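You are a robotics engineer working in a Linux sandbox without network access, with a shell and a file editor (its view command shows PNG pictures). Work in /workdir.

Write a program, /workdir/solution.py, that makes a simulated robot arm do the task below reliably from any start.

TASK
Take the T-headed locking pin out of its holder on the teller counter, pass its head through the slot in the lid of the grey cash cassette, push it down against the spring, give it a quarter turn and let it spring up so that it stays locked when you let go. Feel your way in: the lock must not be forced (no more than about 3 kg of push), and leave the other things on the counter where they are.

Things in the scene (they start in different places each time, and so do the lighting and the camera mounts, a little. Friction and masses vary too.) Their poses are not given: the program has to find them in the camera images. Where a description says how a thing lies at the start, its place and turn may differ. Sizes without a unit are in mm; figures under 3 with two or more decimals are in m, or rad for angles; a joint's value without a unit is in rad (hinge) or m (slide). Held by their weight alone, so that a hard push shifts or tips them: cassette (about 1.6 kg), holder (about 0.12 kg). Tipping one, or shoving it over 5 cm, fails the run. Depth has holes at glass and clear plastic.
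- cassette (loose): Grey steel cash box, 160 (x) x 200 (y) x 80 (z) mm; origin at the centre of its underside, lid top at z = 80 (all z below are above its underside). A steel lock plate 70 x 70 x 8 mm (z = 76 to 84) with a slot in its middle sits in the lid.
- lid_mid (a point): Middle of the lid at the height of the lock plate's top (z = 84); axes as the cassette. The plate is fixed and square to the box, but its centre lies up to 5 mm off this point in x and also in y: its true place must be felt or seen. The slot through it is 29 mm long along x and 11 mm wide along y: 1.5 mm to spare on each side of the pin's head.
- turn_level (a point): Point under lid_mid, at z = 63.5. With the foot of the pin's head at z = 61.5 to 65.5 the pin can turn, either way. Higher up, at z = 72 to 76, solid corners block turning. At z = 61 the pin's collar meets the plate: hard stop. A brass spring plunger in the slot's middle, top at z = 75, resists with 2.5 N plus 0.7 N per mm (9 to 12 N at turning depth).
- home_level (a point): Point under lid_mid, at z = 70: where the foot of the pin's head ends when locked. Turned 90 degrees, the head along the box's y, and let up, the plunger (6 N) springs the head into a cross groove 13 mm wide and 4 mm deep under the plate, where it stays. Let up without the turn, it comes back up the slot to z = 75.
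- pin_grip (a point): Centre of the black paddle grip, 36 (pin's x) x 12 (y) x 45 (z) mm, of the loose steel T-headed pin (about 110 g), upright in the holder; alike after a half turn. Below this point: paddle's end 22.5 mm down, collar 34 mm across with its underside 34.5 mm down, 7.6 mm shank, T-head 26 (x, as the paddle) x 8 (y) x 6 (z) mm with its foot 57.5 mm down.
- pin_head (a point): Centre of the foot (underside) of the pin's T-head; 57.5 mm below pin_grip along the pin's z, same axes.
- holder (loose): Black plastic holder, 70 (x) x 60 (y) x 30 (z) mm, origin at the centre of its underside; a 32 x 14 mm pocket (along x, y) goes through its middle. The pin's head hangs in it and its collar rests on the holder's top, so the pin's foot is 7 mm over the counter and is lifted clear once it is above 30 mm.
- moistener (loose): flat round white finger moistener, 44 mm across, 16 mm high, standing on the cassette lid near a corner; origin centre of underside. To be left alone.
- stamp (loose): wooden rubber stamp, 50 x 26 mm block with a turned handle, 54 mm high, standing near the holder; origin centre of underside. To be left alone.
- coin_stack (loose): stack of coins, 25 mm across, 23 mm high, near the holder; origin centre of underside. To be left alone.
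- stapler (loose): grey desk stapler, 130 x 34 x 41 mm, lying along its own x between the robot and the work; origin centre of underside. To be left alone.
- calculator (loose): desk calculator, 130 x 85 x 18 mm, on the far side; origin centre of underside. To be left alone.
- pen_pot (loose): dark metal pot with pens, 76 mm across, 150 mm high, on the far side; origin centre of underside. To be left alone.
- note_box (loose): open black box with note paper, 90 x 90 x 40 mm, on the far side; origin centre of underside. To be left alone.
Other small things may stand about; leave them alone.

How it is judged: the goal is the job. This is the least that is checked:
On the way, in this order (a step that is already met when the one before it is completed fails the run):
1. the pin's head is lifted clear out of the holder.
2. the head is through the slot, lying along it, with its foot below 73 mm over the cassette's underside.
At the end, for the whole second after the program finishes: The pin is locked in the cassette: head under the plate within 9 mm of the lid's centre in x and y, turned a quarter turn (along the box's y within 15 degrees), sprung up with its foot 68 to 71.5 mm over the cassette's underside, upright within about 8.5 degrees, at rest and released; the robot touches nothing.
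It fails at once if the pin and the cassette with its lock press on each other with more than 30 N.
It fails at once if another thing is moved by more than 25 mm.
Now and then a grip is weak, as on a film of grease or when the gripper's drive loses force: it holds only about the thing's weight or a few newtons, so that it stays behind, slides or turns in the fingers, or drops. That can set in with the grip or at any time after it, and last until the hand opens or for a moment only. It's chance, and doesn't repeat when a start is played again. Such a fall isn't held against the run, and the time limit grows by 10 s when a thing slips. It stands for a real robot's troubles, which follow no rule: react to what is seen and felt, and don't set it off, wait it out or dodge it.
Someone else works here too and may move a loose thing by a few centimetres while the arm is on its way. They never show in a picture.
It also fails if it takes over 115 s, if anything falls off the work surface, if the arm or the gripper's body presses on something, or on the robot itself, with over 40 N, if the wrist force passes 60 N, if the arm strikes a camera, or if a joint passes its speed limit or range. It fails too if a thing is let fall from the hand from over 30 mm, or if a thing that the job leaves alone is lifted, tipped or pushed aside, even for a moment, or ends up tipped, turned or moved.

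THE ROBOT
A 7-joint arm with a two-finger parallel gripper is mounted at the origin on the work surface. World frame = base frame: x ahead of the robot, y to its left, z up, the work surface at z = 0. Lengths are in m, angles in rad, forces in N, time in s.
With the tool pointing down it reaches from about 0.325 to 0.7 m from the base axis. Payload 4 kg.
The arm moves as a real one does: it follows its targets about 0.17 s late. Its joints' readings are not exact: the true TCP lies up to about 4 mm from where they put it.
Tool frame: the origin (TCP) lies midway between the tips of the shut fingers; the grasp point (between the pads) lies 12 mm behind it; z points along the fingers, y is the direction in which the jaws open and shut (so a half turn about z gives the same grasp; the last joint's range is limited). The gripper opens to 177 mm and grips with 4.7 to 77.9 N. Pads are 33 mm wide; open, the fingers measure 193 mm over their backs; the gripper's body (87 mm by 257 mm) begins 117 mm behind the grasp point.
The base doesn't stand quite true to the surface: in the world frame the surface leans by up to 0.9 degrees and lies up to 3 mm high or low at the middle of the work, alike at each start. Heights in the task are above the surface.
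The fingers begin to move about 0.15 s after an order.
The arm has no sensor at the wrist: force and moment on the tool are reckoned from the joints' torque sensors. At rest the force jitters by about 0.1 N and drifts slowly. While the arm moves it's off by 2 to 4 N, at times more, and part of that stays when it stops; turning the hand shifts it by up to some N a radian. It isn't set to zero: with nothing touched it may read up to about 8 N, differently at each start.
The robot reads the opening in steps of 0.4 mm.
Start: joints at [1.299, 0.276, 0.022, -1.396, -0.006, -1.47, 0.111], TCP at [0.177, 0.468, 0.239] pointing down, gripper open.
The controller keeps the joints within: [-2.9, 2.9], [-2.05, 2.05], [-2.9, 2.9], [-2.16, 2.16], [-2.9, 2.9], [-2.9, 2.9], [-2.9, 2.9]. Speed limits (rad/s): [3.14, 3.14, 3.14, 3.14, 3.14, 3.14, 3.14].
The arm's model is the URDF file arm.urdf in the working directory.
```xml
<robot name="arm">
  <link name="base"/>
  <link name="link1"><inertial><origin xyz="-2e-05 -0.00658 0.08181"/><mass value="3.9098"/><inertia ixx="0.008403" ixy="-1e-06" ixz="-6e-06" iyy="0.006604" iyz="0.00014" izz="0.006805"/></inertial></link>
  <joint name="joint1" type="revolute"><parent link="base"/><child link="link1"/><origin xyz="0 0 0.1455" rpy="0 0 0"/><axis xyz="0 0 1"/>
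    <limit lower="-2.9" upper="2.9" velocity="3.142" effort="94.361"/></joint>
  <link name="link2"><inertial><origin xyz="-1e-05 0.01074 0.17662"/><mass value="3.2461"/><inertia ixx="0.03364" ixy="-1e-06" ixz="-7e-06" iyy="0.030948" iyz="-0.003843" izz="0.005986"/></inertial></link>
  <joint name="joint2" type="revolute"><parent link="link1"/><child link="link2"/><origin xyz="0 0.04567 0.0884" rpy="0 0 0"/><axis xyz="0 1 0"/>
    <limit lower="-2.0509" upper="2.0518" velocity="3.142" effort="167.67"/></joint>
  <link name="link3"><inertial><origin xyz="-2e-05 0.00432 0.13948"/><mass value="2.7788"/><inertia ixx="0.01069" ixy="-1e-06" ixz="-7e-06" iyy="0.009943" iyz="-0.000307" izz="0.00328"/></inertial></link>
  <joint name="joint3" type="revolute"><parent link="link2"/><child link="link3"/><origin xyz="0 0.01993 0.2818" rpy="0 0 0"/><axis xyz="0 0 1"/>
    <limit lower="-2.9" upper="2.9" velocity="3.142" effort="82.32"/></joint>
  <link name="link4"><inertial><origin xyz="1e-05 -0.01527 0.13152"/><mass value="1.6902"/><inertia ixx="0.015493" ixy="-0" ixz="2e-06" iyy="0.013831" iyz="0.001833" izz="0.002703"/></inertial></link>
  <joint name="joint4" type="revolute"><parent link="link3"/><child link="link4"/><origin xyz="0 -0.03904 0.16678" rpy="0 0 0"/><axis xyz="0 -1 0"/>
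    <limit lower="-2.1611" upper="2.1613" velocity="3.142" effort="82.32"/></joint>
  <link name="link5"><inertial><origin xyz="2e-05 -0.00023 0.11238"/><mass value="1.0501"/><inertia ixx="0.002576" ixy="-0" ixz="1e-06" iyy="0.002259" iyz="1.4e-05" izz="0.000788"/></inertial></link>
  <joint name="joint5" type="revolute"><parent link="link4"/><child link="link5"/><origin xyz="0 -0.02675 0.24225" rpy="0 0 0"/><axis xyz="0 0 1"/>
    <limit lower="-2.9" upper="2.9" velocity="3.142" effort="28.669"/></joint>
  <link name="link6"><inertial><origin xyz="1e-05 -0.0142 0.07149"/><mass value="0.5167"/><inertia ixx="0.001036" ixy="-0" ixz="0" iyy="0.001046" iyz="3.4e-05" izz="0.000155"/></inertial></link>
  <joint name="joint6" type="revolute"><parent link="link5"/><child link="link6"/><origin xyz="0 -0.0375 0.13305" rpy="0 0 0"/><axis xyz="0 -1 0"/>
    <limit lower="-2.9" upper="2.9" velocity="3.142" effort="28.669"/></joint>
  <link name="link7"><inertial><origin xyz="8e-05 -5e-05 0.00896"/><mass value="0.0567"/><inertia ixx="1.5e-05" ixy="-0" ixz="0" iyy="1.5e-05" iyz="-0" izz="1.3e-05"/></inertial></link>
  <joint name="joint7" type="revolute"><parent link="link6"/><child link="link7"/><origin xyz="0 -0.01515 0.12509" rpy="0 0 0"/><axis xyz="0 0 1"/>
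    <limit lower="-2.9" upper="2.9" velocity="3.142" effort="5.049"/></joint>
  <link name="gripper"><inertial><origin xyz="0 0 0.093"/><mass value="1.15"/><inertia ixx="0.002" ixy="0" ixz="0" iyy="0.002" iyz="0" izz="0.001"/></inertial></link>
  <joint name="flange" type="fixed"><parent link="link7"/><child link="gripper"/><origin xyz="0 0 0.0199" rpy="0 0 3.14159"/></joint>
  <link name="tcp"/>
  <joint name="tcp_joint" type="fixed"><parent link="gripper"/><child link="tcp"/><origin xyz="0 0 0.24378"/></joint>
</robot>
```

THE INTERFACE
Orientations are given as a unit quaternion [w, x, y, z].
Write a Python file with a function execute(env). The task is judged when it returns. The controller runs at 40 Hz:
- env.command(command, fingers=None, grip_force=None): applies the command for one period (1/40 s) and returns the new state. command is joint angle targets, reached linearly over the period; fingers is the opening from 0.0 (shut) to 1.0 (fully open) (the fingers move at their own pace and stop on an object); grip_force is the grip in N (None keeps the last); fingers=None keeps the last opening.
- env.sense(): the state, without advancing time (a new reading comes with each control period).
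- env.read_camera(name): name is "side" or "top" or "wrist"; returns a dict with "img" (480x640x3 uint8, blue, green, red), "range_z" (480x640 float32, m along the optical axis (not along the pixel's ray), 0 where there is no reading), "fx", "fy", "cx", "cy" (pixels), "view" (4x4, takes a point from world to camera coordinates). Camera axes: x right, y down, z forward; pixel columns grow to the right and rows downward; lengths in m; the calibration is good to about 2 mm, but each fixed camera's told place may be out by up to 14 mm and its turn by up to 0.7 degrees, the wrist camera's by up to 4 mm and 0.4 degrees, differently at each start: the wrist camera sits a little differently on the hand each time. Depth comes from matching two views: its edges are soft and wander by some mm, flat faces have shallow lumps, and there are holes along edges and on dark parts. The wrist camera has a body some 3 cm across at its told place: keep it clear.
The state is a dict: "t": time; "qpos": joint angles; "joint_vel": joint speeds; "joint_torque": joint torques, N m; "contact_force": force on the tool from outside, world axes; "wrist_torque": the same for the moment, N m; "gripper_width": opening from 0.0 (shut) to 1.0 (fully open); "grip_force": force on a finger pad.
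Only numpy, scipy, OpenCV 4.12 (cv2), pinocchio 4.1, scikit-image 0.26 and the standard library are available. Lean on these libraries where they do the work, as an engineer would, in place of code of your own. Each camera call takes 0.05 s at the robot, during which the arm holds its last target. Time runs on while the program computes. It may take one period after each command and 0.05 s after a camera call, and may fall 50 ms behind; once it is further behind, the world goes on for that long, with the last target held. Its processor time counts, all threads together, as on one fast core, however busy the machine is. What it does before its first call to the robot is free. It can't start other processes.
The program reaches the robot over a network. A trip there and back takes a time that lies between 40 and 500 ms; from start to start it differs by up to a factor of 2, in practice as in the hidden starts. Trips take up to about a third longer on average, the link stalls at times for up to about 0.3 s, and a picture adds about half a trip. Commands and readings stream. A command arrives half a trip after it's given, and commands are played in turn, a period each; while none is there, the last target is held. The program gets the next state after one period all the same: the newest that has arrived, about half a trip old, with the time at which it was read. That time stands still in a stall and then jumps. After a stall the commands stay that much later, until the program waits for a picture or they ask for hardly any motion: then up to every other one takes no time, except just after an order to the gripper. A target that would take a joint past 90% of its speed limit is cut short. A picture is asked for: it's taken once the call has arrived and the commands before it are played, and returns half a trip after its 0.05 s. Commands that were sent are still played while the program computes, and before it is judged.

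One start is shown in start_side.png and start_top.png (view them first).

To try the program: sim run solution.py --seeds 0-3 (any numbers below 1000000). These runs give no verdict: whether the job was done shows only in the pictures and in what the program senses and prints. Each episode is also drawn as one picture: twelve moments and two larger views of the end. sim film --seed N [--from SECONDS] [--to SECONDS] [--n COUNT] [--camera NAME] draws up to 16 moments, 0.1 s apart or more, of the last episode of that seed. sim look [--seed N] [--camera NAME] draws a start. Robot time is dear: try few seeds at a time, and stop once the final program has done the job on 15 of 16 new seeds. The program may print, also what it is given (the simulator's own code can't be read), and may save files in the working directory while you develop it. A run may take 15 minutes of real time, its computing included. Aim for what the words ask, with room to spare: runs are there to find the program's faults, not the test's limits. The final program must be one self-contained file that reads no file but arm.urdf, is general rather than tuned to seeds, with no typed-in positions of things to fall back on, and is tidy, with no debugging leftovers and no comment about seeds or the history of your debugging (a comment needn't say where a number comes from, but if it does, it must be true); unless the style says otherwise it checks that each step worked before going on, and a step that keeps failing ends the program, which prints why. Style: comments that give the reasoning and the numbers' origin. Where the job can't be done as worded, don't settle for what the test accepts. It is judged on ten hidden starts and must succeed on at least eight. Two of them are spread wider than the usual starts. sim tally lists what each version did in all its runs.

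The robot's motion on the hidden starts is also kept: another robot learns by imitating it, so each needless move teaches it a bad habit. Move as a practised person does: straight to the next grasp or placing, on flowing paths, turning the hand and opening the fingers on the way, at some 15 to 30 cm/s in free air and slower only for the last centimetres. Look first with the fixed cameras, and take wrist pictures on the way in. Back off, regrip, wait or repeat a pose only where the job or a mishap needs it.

View /workdir/start_side.png

View /workdir/start_top.png

```bash
cd /workdir; ls -la; sim --help; sim run --help; sim look --help; sim film --help; nproc; python3 --version; cat arm.urdf | wc
```

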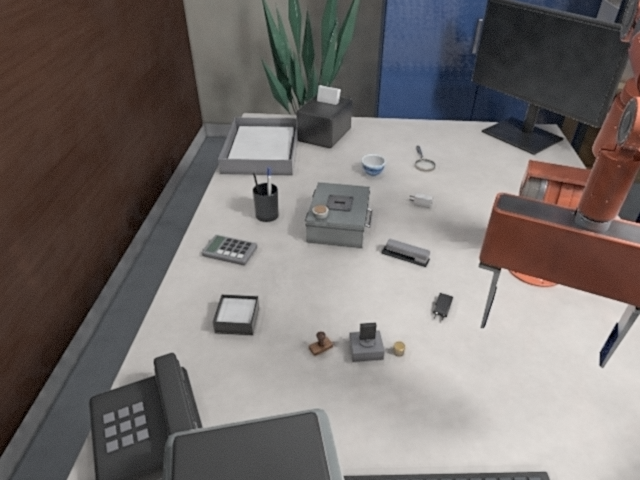

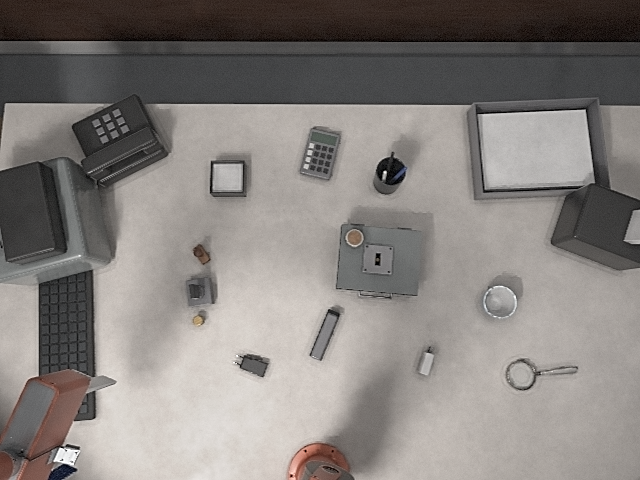

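```text
total 816
drwxr-xr-x  3 agent agent   4096 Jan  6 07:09 .
drwxr-xr-x 23 root  root    4096 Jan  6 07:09 ..
-rw-r--r--  1 agent agent   3474 Jan  1  1970 arm.urdf
drwxr-xr-x  2 agent agent   4096 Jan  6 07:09 pics
-rw-r--r--  1 agent agent 396386 Jan  1  1970 start_side.png
-rw-r--r--  1 agent agent 419066 Jan  1  1970 start_top.png
usage: sim [-h] {run,look,film,tally} ...

positional arguments:
  {run,look,film,tally}

options:
  -h, --help            show this help message and exit
usage: sim run [-h] [--seeds SEEDS] [--film] program

positional arguments:
  program

options:
  -h, --help     show this help message and exit
  --seeds SEEDS
  --film
usage: sim look [-h] [--seed SEED] [--camera CAMERA]

options:
  -h, --help       show this help message and exit
  --seed SEED
  --camera CAMERA
usage: sim film [-h] [--seed SEED] [--from START] [--to STOP] [--n N]
                [--camera CAMERA]

options:
  -h, --help       show this help message and exit
  --seed SEED
  --from START
  --to STOP
  --n N
  --camera CAMERA
4
Python 3.13.15
     27     255    3474
```

```bash
cd /workdir; mkdir -p dev; cat > dev/grab.py <<'E'
import numpy as np, pickle, time, os
def execute(env):
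    s=env.sense(); print(s)
    d={'s':s}
    for n in ['top','side','wrist']:
        d[n]=env.read_camera(n); print(n,env.sense()['t'],{k:v for k,v in d[n].items() if k not in('img','range_z')})
        print(np.linalg.inv(d[n]['view']))
    for i in range(20):
        s=env.command(d['s']['qpos']); print(round(s['t'],3),end=' ')
    k=len([f for f in os.listdir('/workdir/dev') if f.startswith('g_')])
    pickle.dump(d,open(f'/workdir/dev/g_{k}.pkl','wb'))
E
sim run dev/grab.py --seeds 0; ls -la dev pics
```

```bash
cd /workdir; for s in 1 2 3 4 5 6; do sim look --seed $s --camera top; done; sim look --seed 1 --camera wrist; ls pics
```

```text
seed 0: ran (3.35 s)
  peaks (forces smoothed over 0.04 s; joint_speed as a share of its limit): {'wrist_N': 0.74, 'joint_speed': 0.0}
  printed:
    {'t': 0.0, 'qpos': array([ 1.30079848,  0.27976113,  0.02610813, -1.39995918, -0.00400716,
           -1.46785017,  0.11102878]), 'joint_vel': array([-0.0037693 ,  0.00381152, -0.00298299, -0.00517018, -0.0011907 ,
           -0.00092141,  0.00146943]), 'joint_torque': array([  0.42761348, -24.58798403,  -0.63202194,  12.28258672,
            -0.52716517,  -1.1455951 ,  -0.17503716]), 'contact_force': array([ 2.72453407,  3.23479665, -5.29059054]), 'wrist_torque': array([ 0.40869824, -0.67290834, -0.20210416]), 'grip_force': 0.0, 'gripper_width': 0.9992559188275085}
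    top 0.3167 {'fx': 455.09894921189647, 'fy': 455.09894921189647, 'cx': 321.14240808733086, 'cy': 246.62061494473372, 'view': array([[-1.29955984e-02, -9.99915122e-01,  9.29577030e-04,
            -8.03405116e-03],
           [-9.91654450e-01,  1.27689711e-02, -1.28290315e-01,
             5.93840059e-01],
           [ 1.28267556e-01, -2.58902862e-03, -9.91736220e-01,
             1.14564287e+00],
           [ 0.00000000e+00,  0.00000000e+00,  0.00000000e+00,
             1.00000000e+00]])}
    [[-1.29955984e-02 -9.91654450e-01  1.28267556e-01  4.41830918e-01]
     [-9.99915122e-01  1.27689711e-02 -2.58902862e-03 -1.26499936e-02]
     [ 9.29577030e-04 -1.28290315e-01 -9.91736220e-01  1.21236693e+00]
     [ 0.00000000e+00  0.00000000e+00  0.00000000e+00  1.00000000e+00]]
    side 0.7917 {'fx': 488.6751024756508, 'fy': 488.6751024756508, 'cx': 321.9028007769116, 'cy': 235.9937219265817, 'view': array([[-0.99480772, -0.09596815,  0.03387787,  0.577088  ],
           [-0.08616326,  0.61704584, -0.78219584,  0.11008985],
           [ 0.05416169, -0.78105349, -0.62211089,  1.29149096],
           [ 0.        ,  0.        ,  0.        ,  1.        ]])}
    [[-0.99480772 -0.08616326  0.05416169  0.51362796]
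     [-0.09596815  0.61704584 -0.78105349  0.9961751 ]
     [ 0.03387787 -0.78219584 -0.62211089  0.87001191]
     [ 0.          0.          0.          1.        ]]
    wrist 1.225 {'fx': 415.9553378703615, 'fy': 415.9553378703615, 'cx': 315.3173807816224, 'cy': 246.6939579746156, 'view': array([[ 0.93744509, -0.34812568, -0.00228358, -0.0135515 ],
           [-0.3404603 , -0.91813362,  0.20277435,  0.46325099],
           [-0.07268759, -0.18931235, -0.97922283,  0.56367849],
           [ 0.        ,  0.        ,  0.        ,  1.        ]])}
    [[ 0.93744509 -0.3404603  -0.07268759  0.21139479]
     [-0.34812568 -0.91813362 -0.18931235  0.52731998]
     [-0.00228358  0.20277435 -0.97922283  0.45800048]
     [ 0.          0.          0.          1.        ]]
    1.25 1.333 1.358 1.375 1.4 1.425 1.45 1.483 1.508 1.533 1.558 1.558 1.583 1.608 1.633 1.658 1.667 1.692 1.717 1.742 
seed 0 drawn, picture: /workdir/pics/film_1_0.png
1 run
dev:
total 6316
drwxr-xr-x 2 agent agent    4096 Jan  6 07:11 .
drwxr-xr-x 4 agent agent    4096 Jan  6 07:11 ..
-rw-r--r-- 1 agent agent 6452865 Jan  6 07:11 g_0.pkl
-rw-r--r-- 1 agent agent     518 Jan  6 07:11 grab.py

pics:
total 1068
drwxr-xr-x 2 agent agent    4096 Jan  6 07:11 .
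drwxr-xr-x 4 agent agent    4096 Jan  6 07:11 ..
-rw-r--r-- 1 agent agent 1084086 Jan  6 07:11 film_1_0.png
```

```text
picture: /workdir/pics/look_1.png
picture: /workdir/pics/look_2.png
picture: /workdir/pics/look_3.png
picture: /workdir/pics/look_4.png
picture: /workdir/pics/look_5.png
picture: /workdir/pics/look_6.png
picture: /workdir/pics/look_7.png
film_1_0.png
look_1.png
look_2.png
look_3.png
look_4.png
look_5.png
look_6.png
look_7.png
```

```bash
cd /workdir; python3 -c "
import cv2,numpy as np,pickle
I=[cv2.imread(f'pics/look_{i}.png') for i in range(1,7)]
print(I[0].shape)
cv2.imwrite('dev/m.png',np.vstack([np.hstack(I[:3]),np.hstack(I[3:])]))
d=pickle.load(open('dev/g_0.pkl','rb'))
R=[]
for n in ['top','side','wrist']:
    c=d[n];z=c['range_z'];v,u=np.mgrid[:480,:640]
    P=np.stack([(u-c['cx'])/c['fx']*z,(v-c['cy'])/c['fy']*z,z],-1);T=np.linalg.inv(c['view']);W=P@T[:3,:3].T+T[:3,3]
    h=cv2.applyColorMap(np.clip((W[...,2]+.02)/.14*255,0,255).astype('uint8'),cv2.COLORMAP_TURBO);h[z==0]=0
    R.append(np.vstack([c['img'],h]))
cv2.imwrite('dev/n.png',np.hstack(R))
"
```

View /workdir/dev/m.png

View /workdir/dev/n.png

View /workdir/pics/film_1_0.png

```text
(480, 640, 3)
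```

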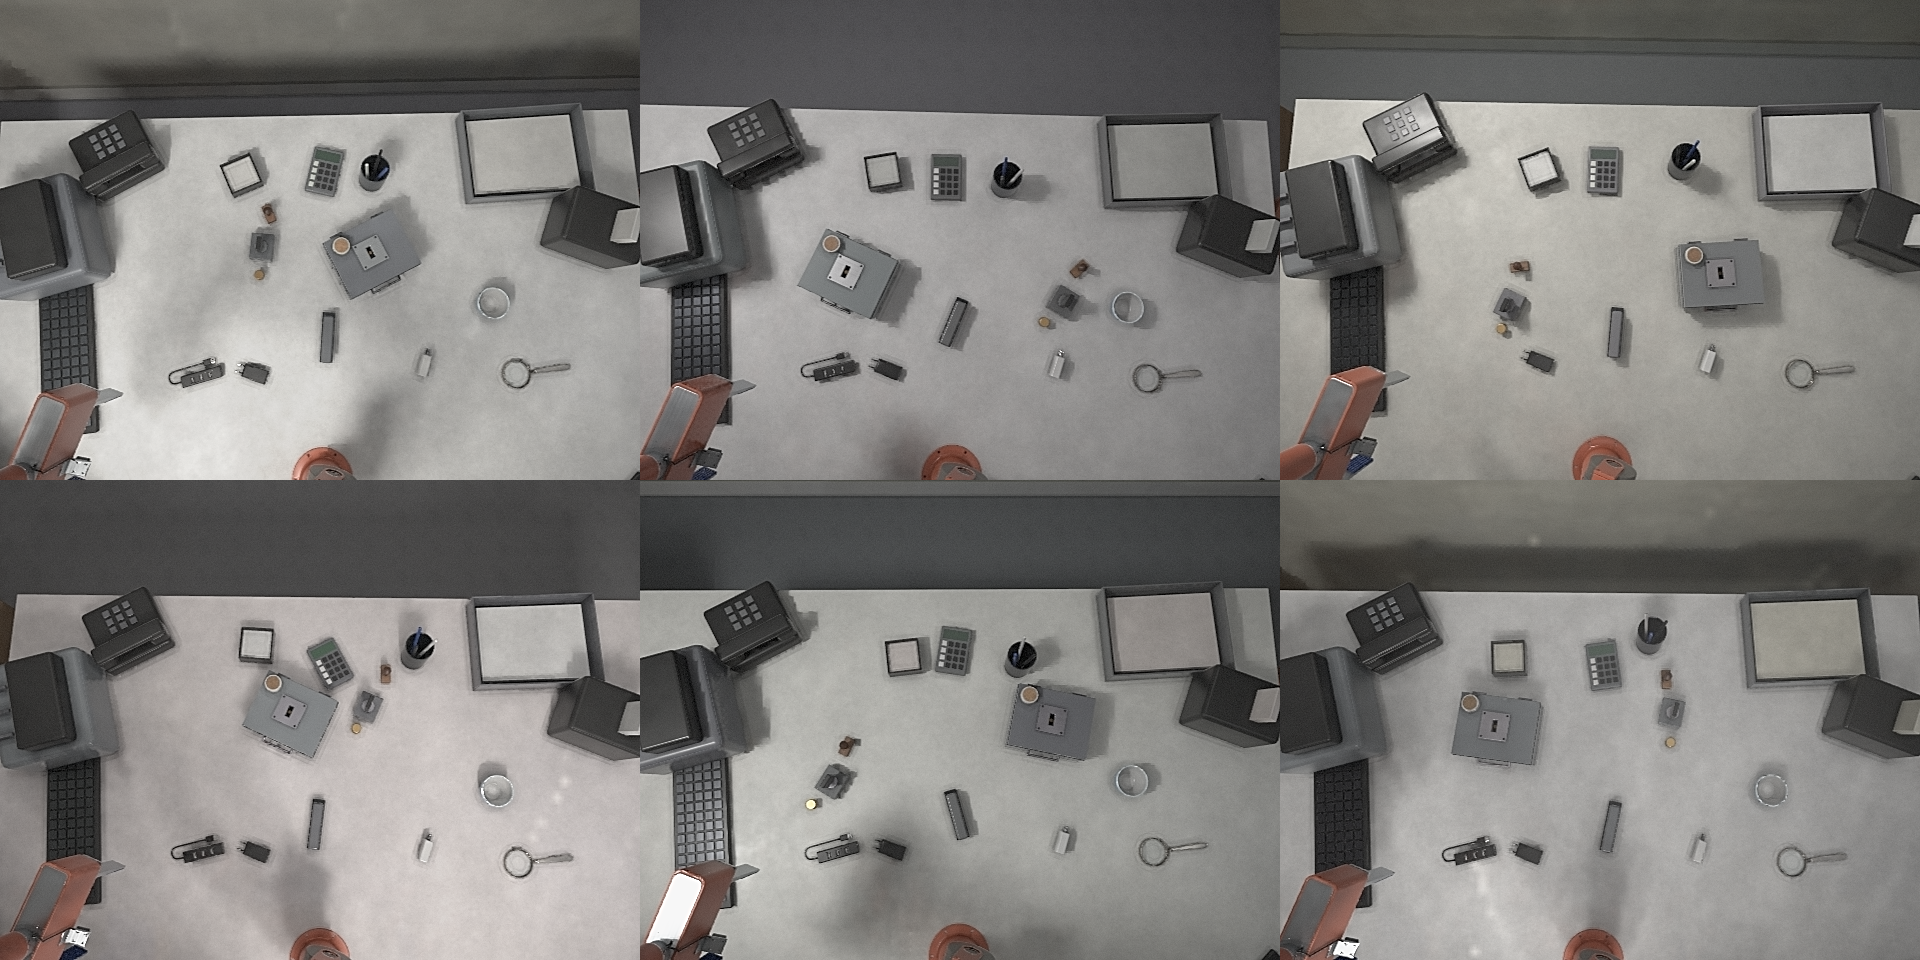

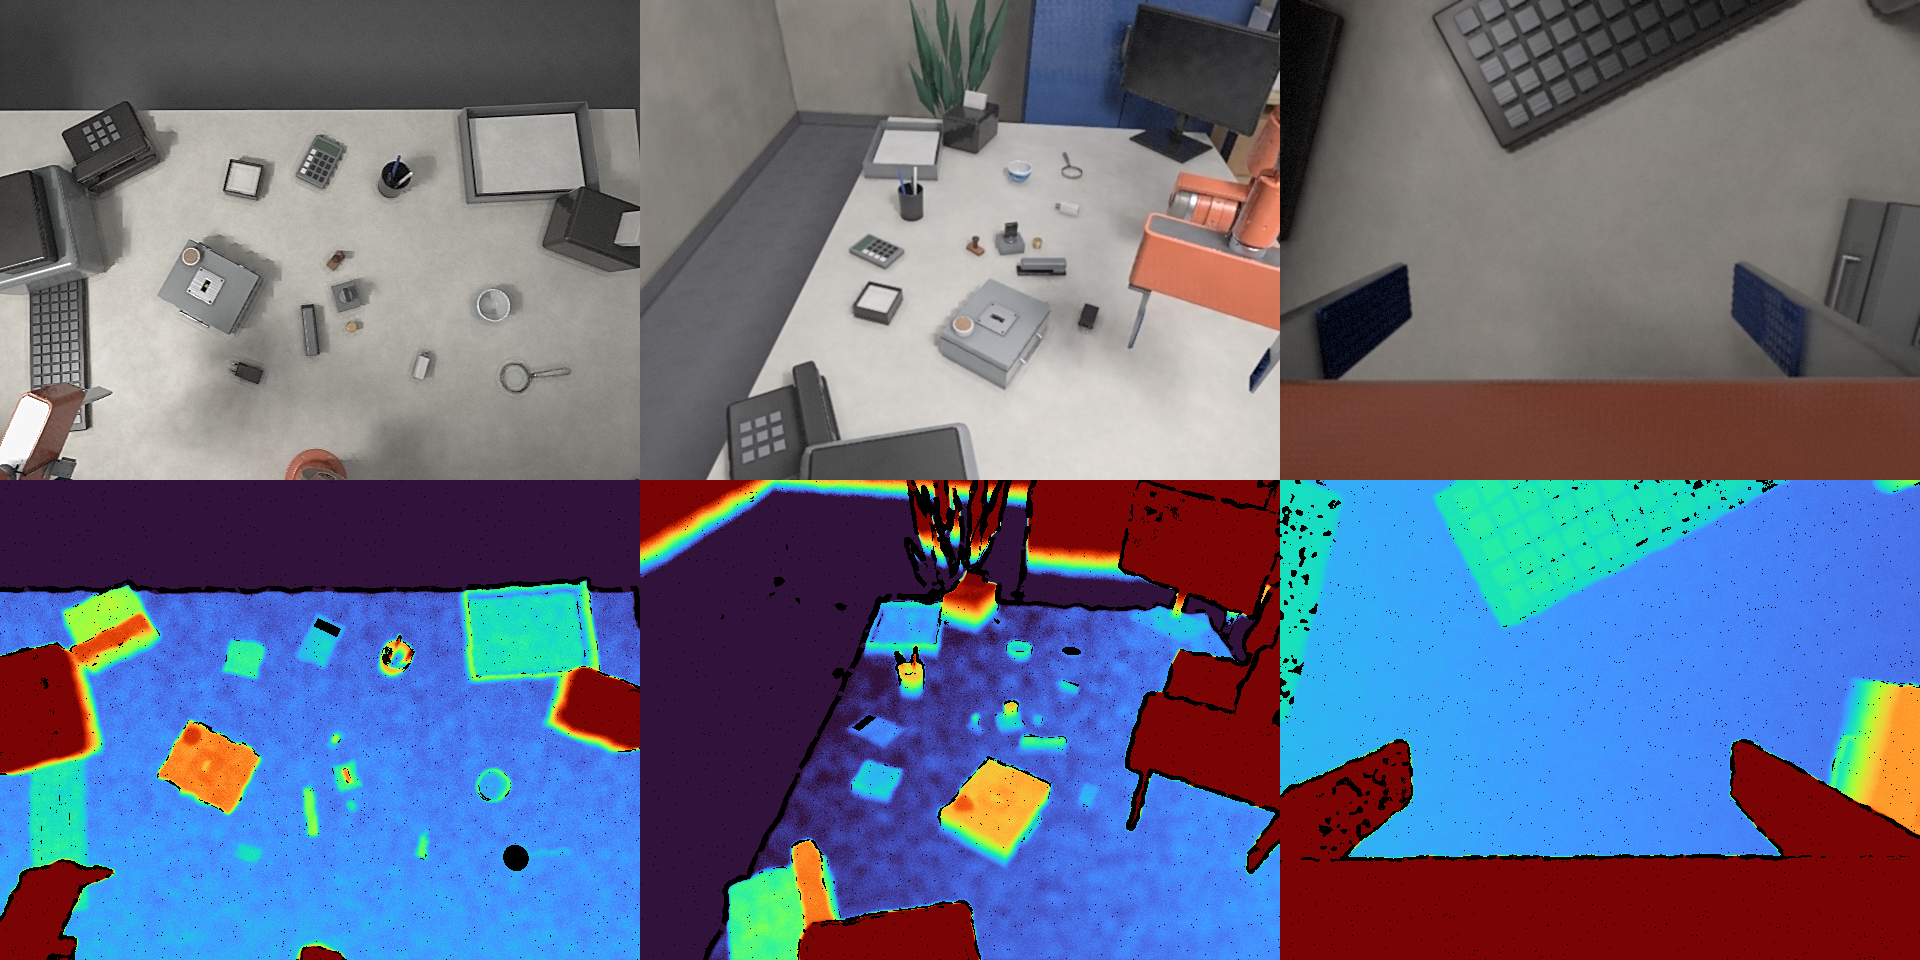

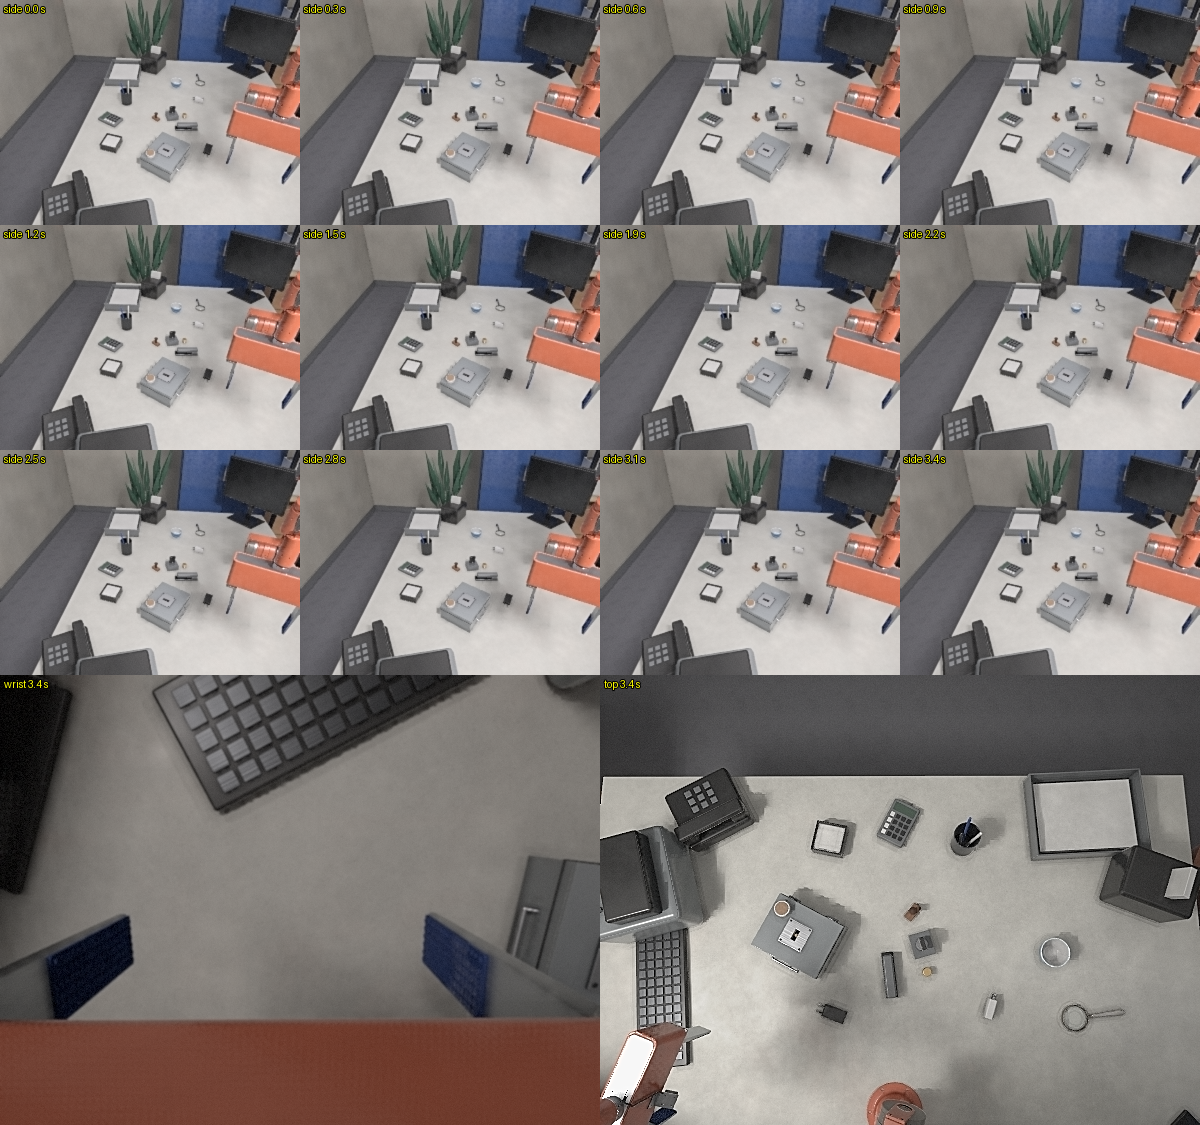

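```bash
cd /workdir; cat > dev/base.py <<'E'
import numpy as np, cv2, pinocchio as pin, pickle, time
from scipy import ndimage
DT=1/40
model=pin.buildModelFromUrdf('/workdir/arm.urdf'); data=model.createData(); TCP=model.getFrameId('tcp')
def fk(q):
    pin.framesForwardKinematics(model,data,np.asarray(q,float)); return data.oMf[TCP].homogeneous.copy()
def down(yaw):
    c,s=np.cos(yaw),np.sin(yaw); return np.array([[c,s,0],[s,-c,0],[0,0,-1.]])
def ik(p,R,q):
    q=q.copy()
    for _ in range(20):
        T=fk(q); e=np.r_[p-T[:3,3],pin.log3(R@T[:3,:3].T)]
        if np.abs(e).max()<1e-6: break
        J=pin.computeFrameJacobian(model,data,q,TCP,pin.LOCAL_WORLD_ALIGNED); J[:,2]=0
        q+=J.T@np.linalg.solve(J@J.T+1e-6*np.eye(6),e)
    return q
def cloud(c):
    z=c['range_z'];v,u=np.mgrid[:480,:640]
    P=np.stack([(u-c['cx'])/c['fx']*z,(v-c['cy'])/c['fy']*z,z],-1);T=np.linalg.inv(c['view']);W=P@T[:3,:3].T+T[:3,3]
    W[z==0]=np.nan
    return W
def plane(P):
    P=P[np.isfinite(P[:,2])]; P=P[np.abs(P[:,2])<0.035]
    A=np.c_[P[:,:2],np.ones(len(P))]; k=np.array([0,0,np.median(P[:,2])])
    for tol in (.015,.008,.005,.004):
        m=np.abs(A@k-P[:,2])<tol; k=np.linalg.lstsq(A[m],P[m,2],rcond=None)[0]
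    return k
def coarse(c):
    W=cloud(c); P=W.reshape(-1,3); P=P[(P[:,0]>.2)&(P[:,0]<.85)&(np.abs(P[:,1])<.5)]
    k=plane(P[::7]); h=W[...,2]-W[...,0]*k[0]-W[...,1]*k[1]-k[2]
    r=np.hypot(W[...,0],W[...,1]); ok=(r>.25)&(r<.85)&(W[...,0]>.1)
    L,n=ndimage.label(ndimage.binary_closing(ok&(h>.066)&(h<.11)))
    out={}
    for i in range(1,n+1):
        m=(L==i)&np.isfinite(h)
        if m.sum()<500: continue
        (x,y),(a,b),ang=cv2.minAreaRect(W[m][:,:2].astype('f4'))
        if a>b: a,b,ang=b,a,ang+90
        if abs(a-.16)<.02 and abs(b-.2)<.02: out['box']=(x,y,np.radians((ang+90)%180-90))
    L,n=ndimage.label(ndimage.binary_closing(ok&(h>.018)))
    for i in range(1,n+1):
        m=(L==i)&np.isfinite(h)
        if m.sum()<200: continue
        (x,y),(a,b),ang=cv2.minAreaRect(W[m][:,:2].astype('f4'))
        if a<b: a,b,ang=b,a,ang+90
        if abs(a-.07)<.02 and abs(b-.06)<.02 and .06<h[m].max()<.1:
            Q=W[m&(h>.06)][:,:2]; w,v=np.linalg.eigh(np.cov(Q.T)); out['pin']=(*Q.mean(0),np.arctan(v[1,1]/v[0,1])); print(a,b,ang,len(Q))
    return out
class Rec:
    def __init__(s,env): s.env=env; s.log=[]; s.pics=[]
    def command(s,q,fingers=None,grip_force=None):
        st=s.env.command(q,fingers=fingers,grip_force=grip_force); s.log.append((np.array(q),fingers,st)); return st
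    def sense(s): return s.env.sense()
    def read_camera(s,n):
        c=s.env.read_camera(n); s.pics.append((n,len(s.log),s.env.sense(),c)); return c
    def save(s):
        import os
        k=len([f for f in os.listdir('/workdir/dev') if f.startswith('r_')])
        pickle.dump((s.log,s.pics),open(f'/workdir/dev/r_{k}.pkl','wb')); print('saved',k)
E
cat > dev/ex1.py <<'E'
import sys; sys.path.insert(0,'/workdir/dev')
from base import *
def execute(env):
    env=Rec(env)
    try: run(env)
    finally: env.save()
def run(env):
    S={'q':env.sense()['qpos'].copy()}
    T=fk(S['q']); print(T); S['p']=T[:3,3]; S['y']=np.arctan2(T[1,0],T[0,0])
    o=coarse(env.read_camera('top')); env.read_camera('side'); print(o)
    def go(p,y,T,f=None,hold=0):
        p=np.array(p);n=int(T/DT)
        for i in range(1,n+1):
            t=i/n;s=t**3*(10-15*t+6*t*t)
            S['q']=ik(S['p']+s*(p-S['p']),down(S['y']+s*(y-S['y'])),S['q']); env.command(S['q'],fingers=f)
        S['p']=p;S['y']=y
        for i in range(hold): env.command(S['q'])
    off=0 if abs(S['y'])<np.pi/2 else np.sign(S['y'])*np.pi
    x,y,a=o['pin']; go([x,y,.18],a+off,2.5,.28); env.read_camera('wrist')
    go([x,y,.125],a+off,.8); env.read_camera('wrist'); go([x,y,.125],a+off,.5); env.read_camera('wrist')
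    go([x,y,.2],a+off,.8)
    x,y,a=o['box']; go([x,y,.18],a+off,2,.068); env.read_camera('wrist')
    go([x,y,.14],a+off,.8,hold=20); env.read_camera('wrist')
    go([x,y,.14],a+off+np.pi/2,1.5,hold=20); env.read_camera('wrist')
E
cd dev; python3 -c "
from base import *
d=pickle.load(open('g_0.pkl','rb')); print(coarse(d['top'])); T=fk(d['s']['qpos']);print(T); print(np.linalg.inv(T)@np.linalg.inv(d['wrist']['view']))"
```

```text
0.06828202307224274 0.062072791159152985 16.3990535736084 61
{'box': (0.4958418309688568, 0.2660183906555176, np.float64(-0.4686560312552556)), 'pin': (np.float64(0.466920869257935), np.float64(-0.07670750581540611), np.float64(0.3996638485131288))}
[[ 0.34803162  0.93747174 -0.00455341  0.17312723]
 [ 0.93746225 -0.34805204 -0.00492954  0.4682818 ]
 [-0.00620613 -0.00255301 -0.99997748  0.23487099]
 [ 0.          0.          0.          1.        ]]
[[-7.99743020e-05 -9.80465007e-01 -1.96693578e-01  6.72796113e-02]
 [ 9.99999961e-01 -1.31309776e-04  2.47950856e-04  1.47567443e-02]
 [-2.68934928e-04 -1.96693551e-01  9.80464979e-01 -2.23589744e-01]
 [ 0.00000000e+00  0.00000000e+00  0.00000000e+00  1.00000000e+00]]
```

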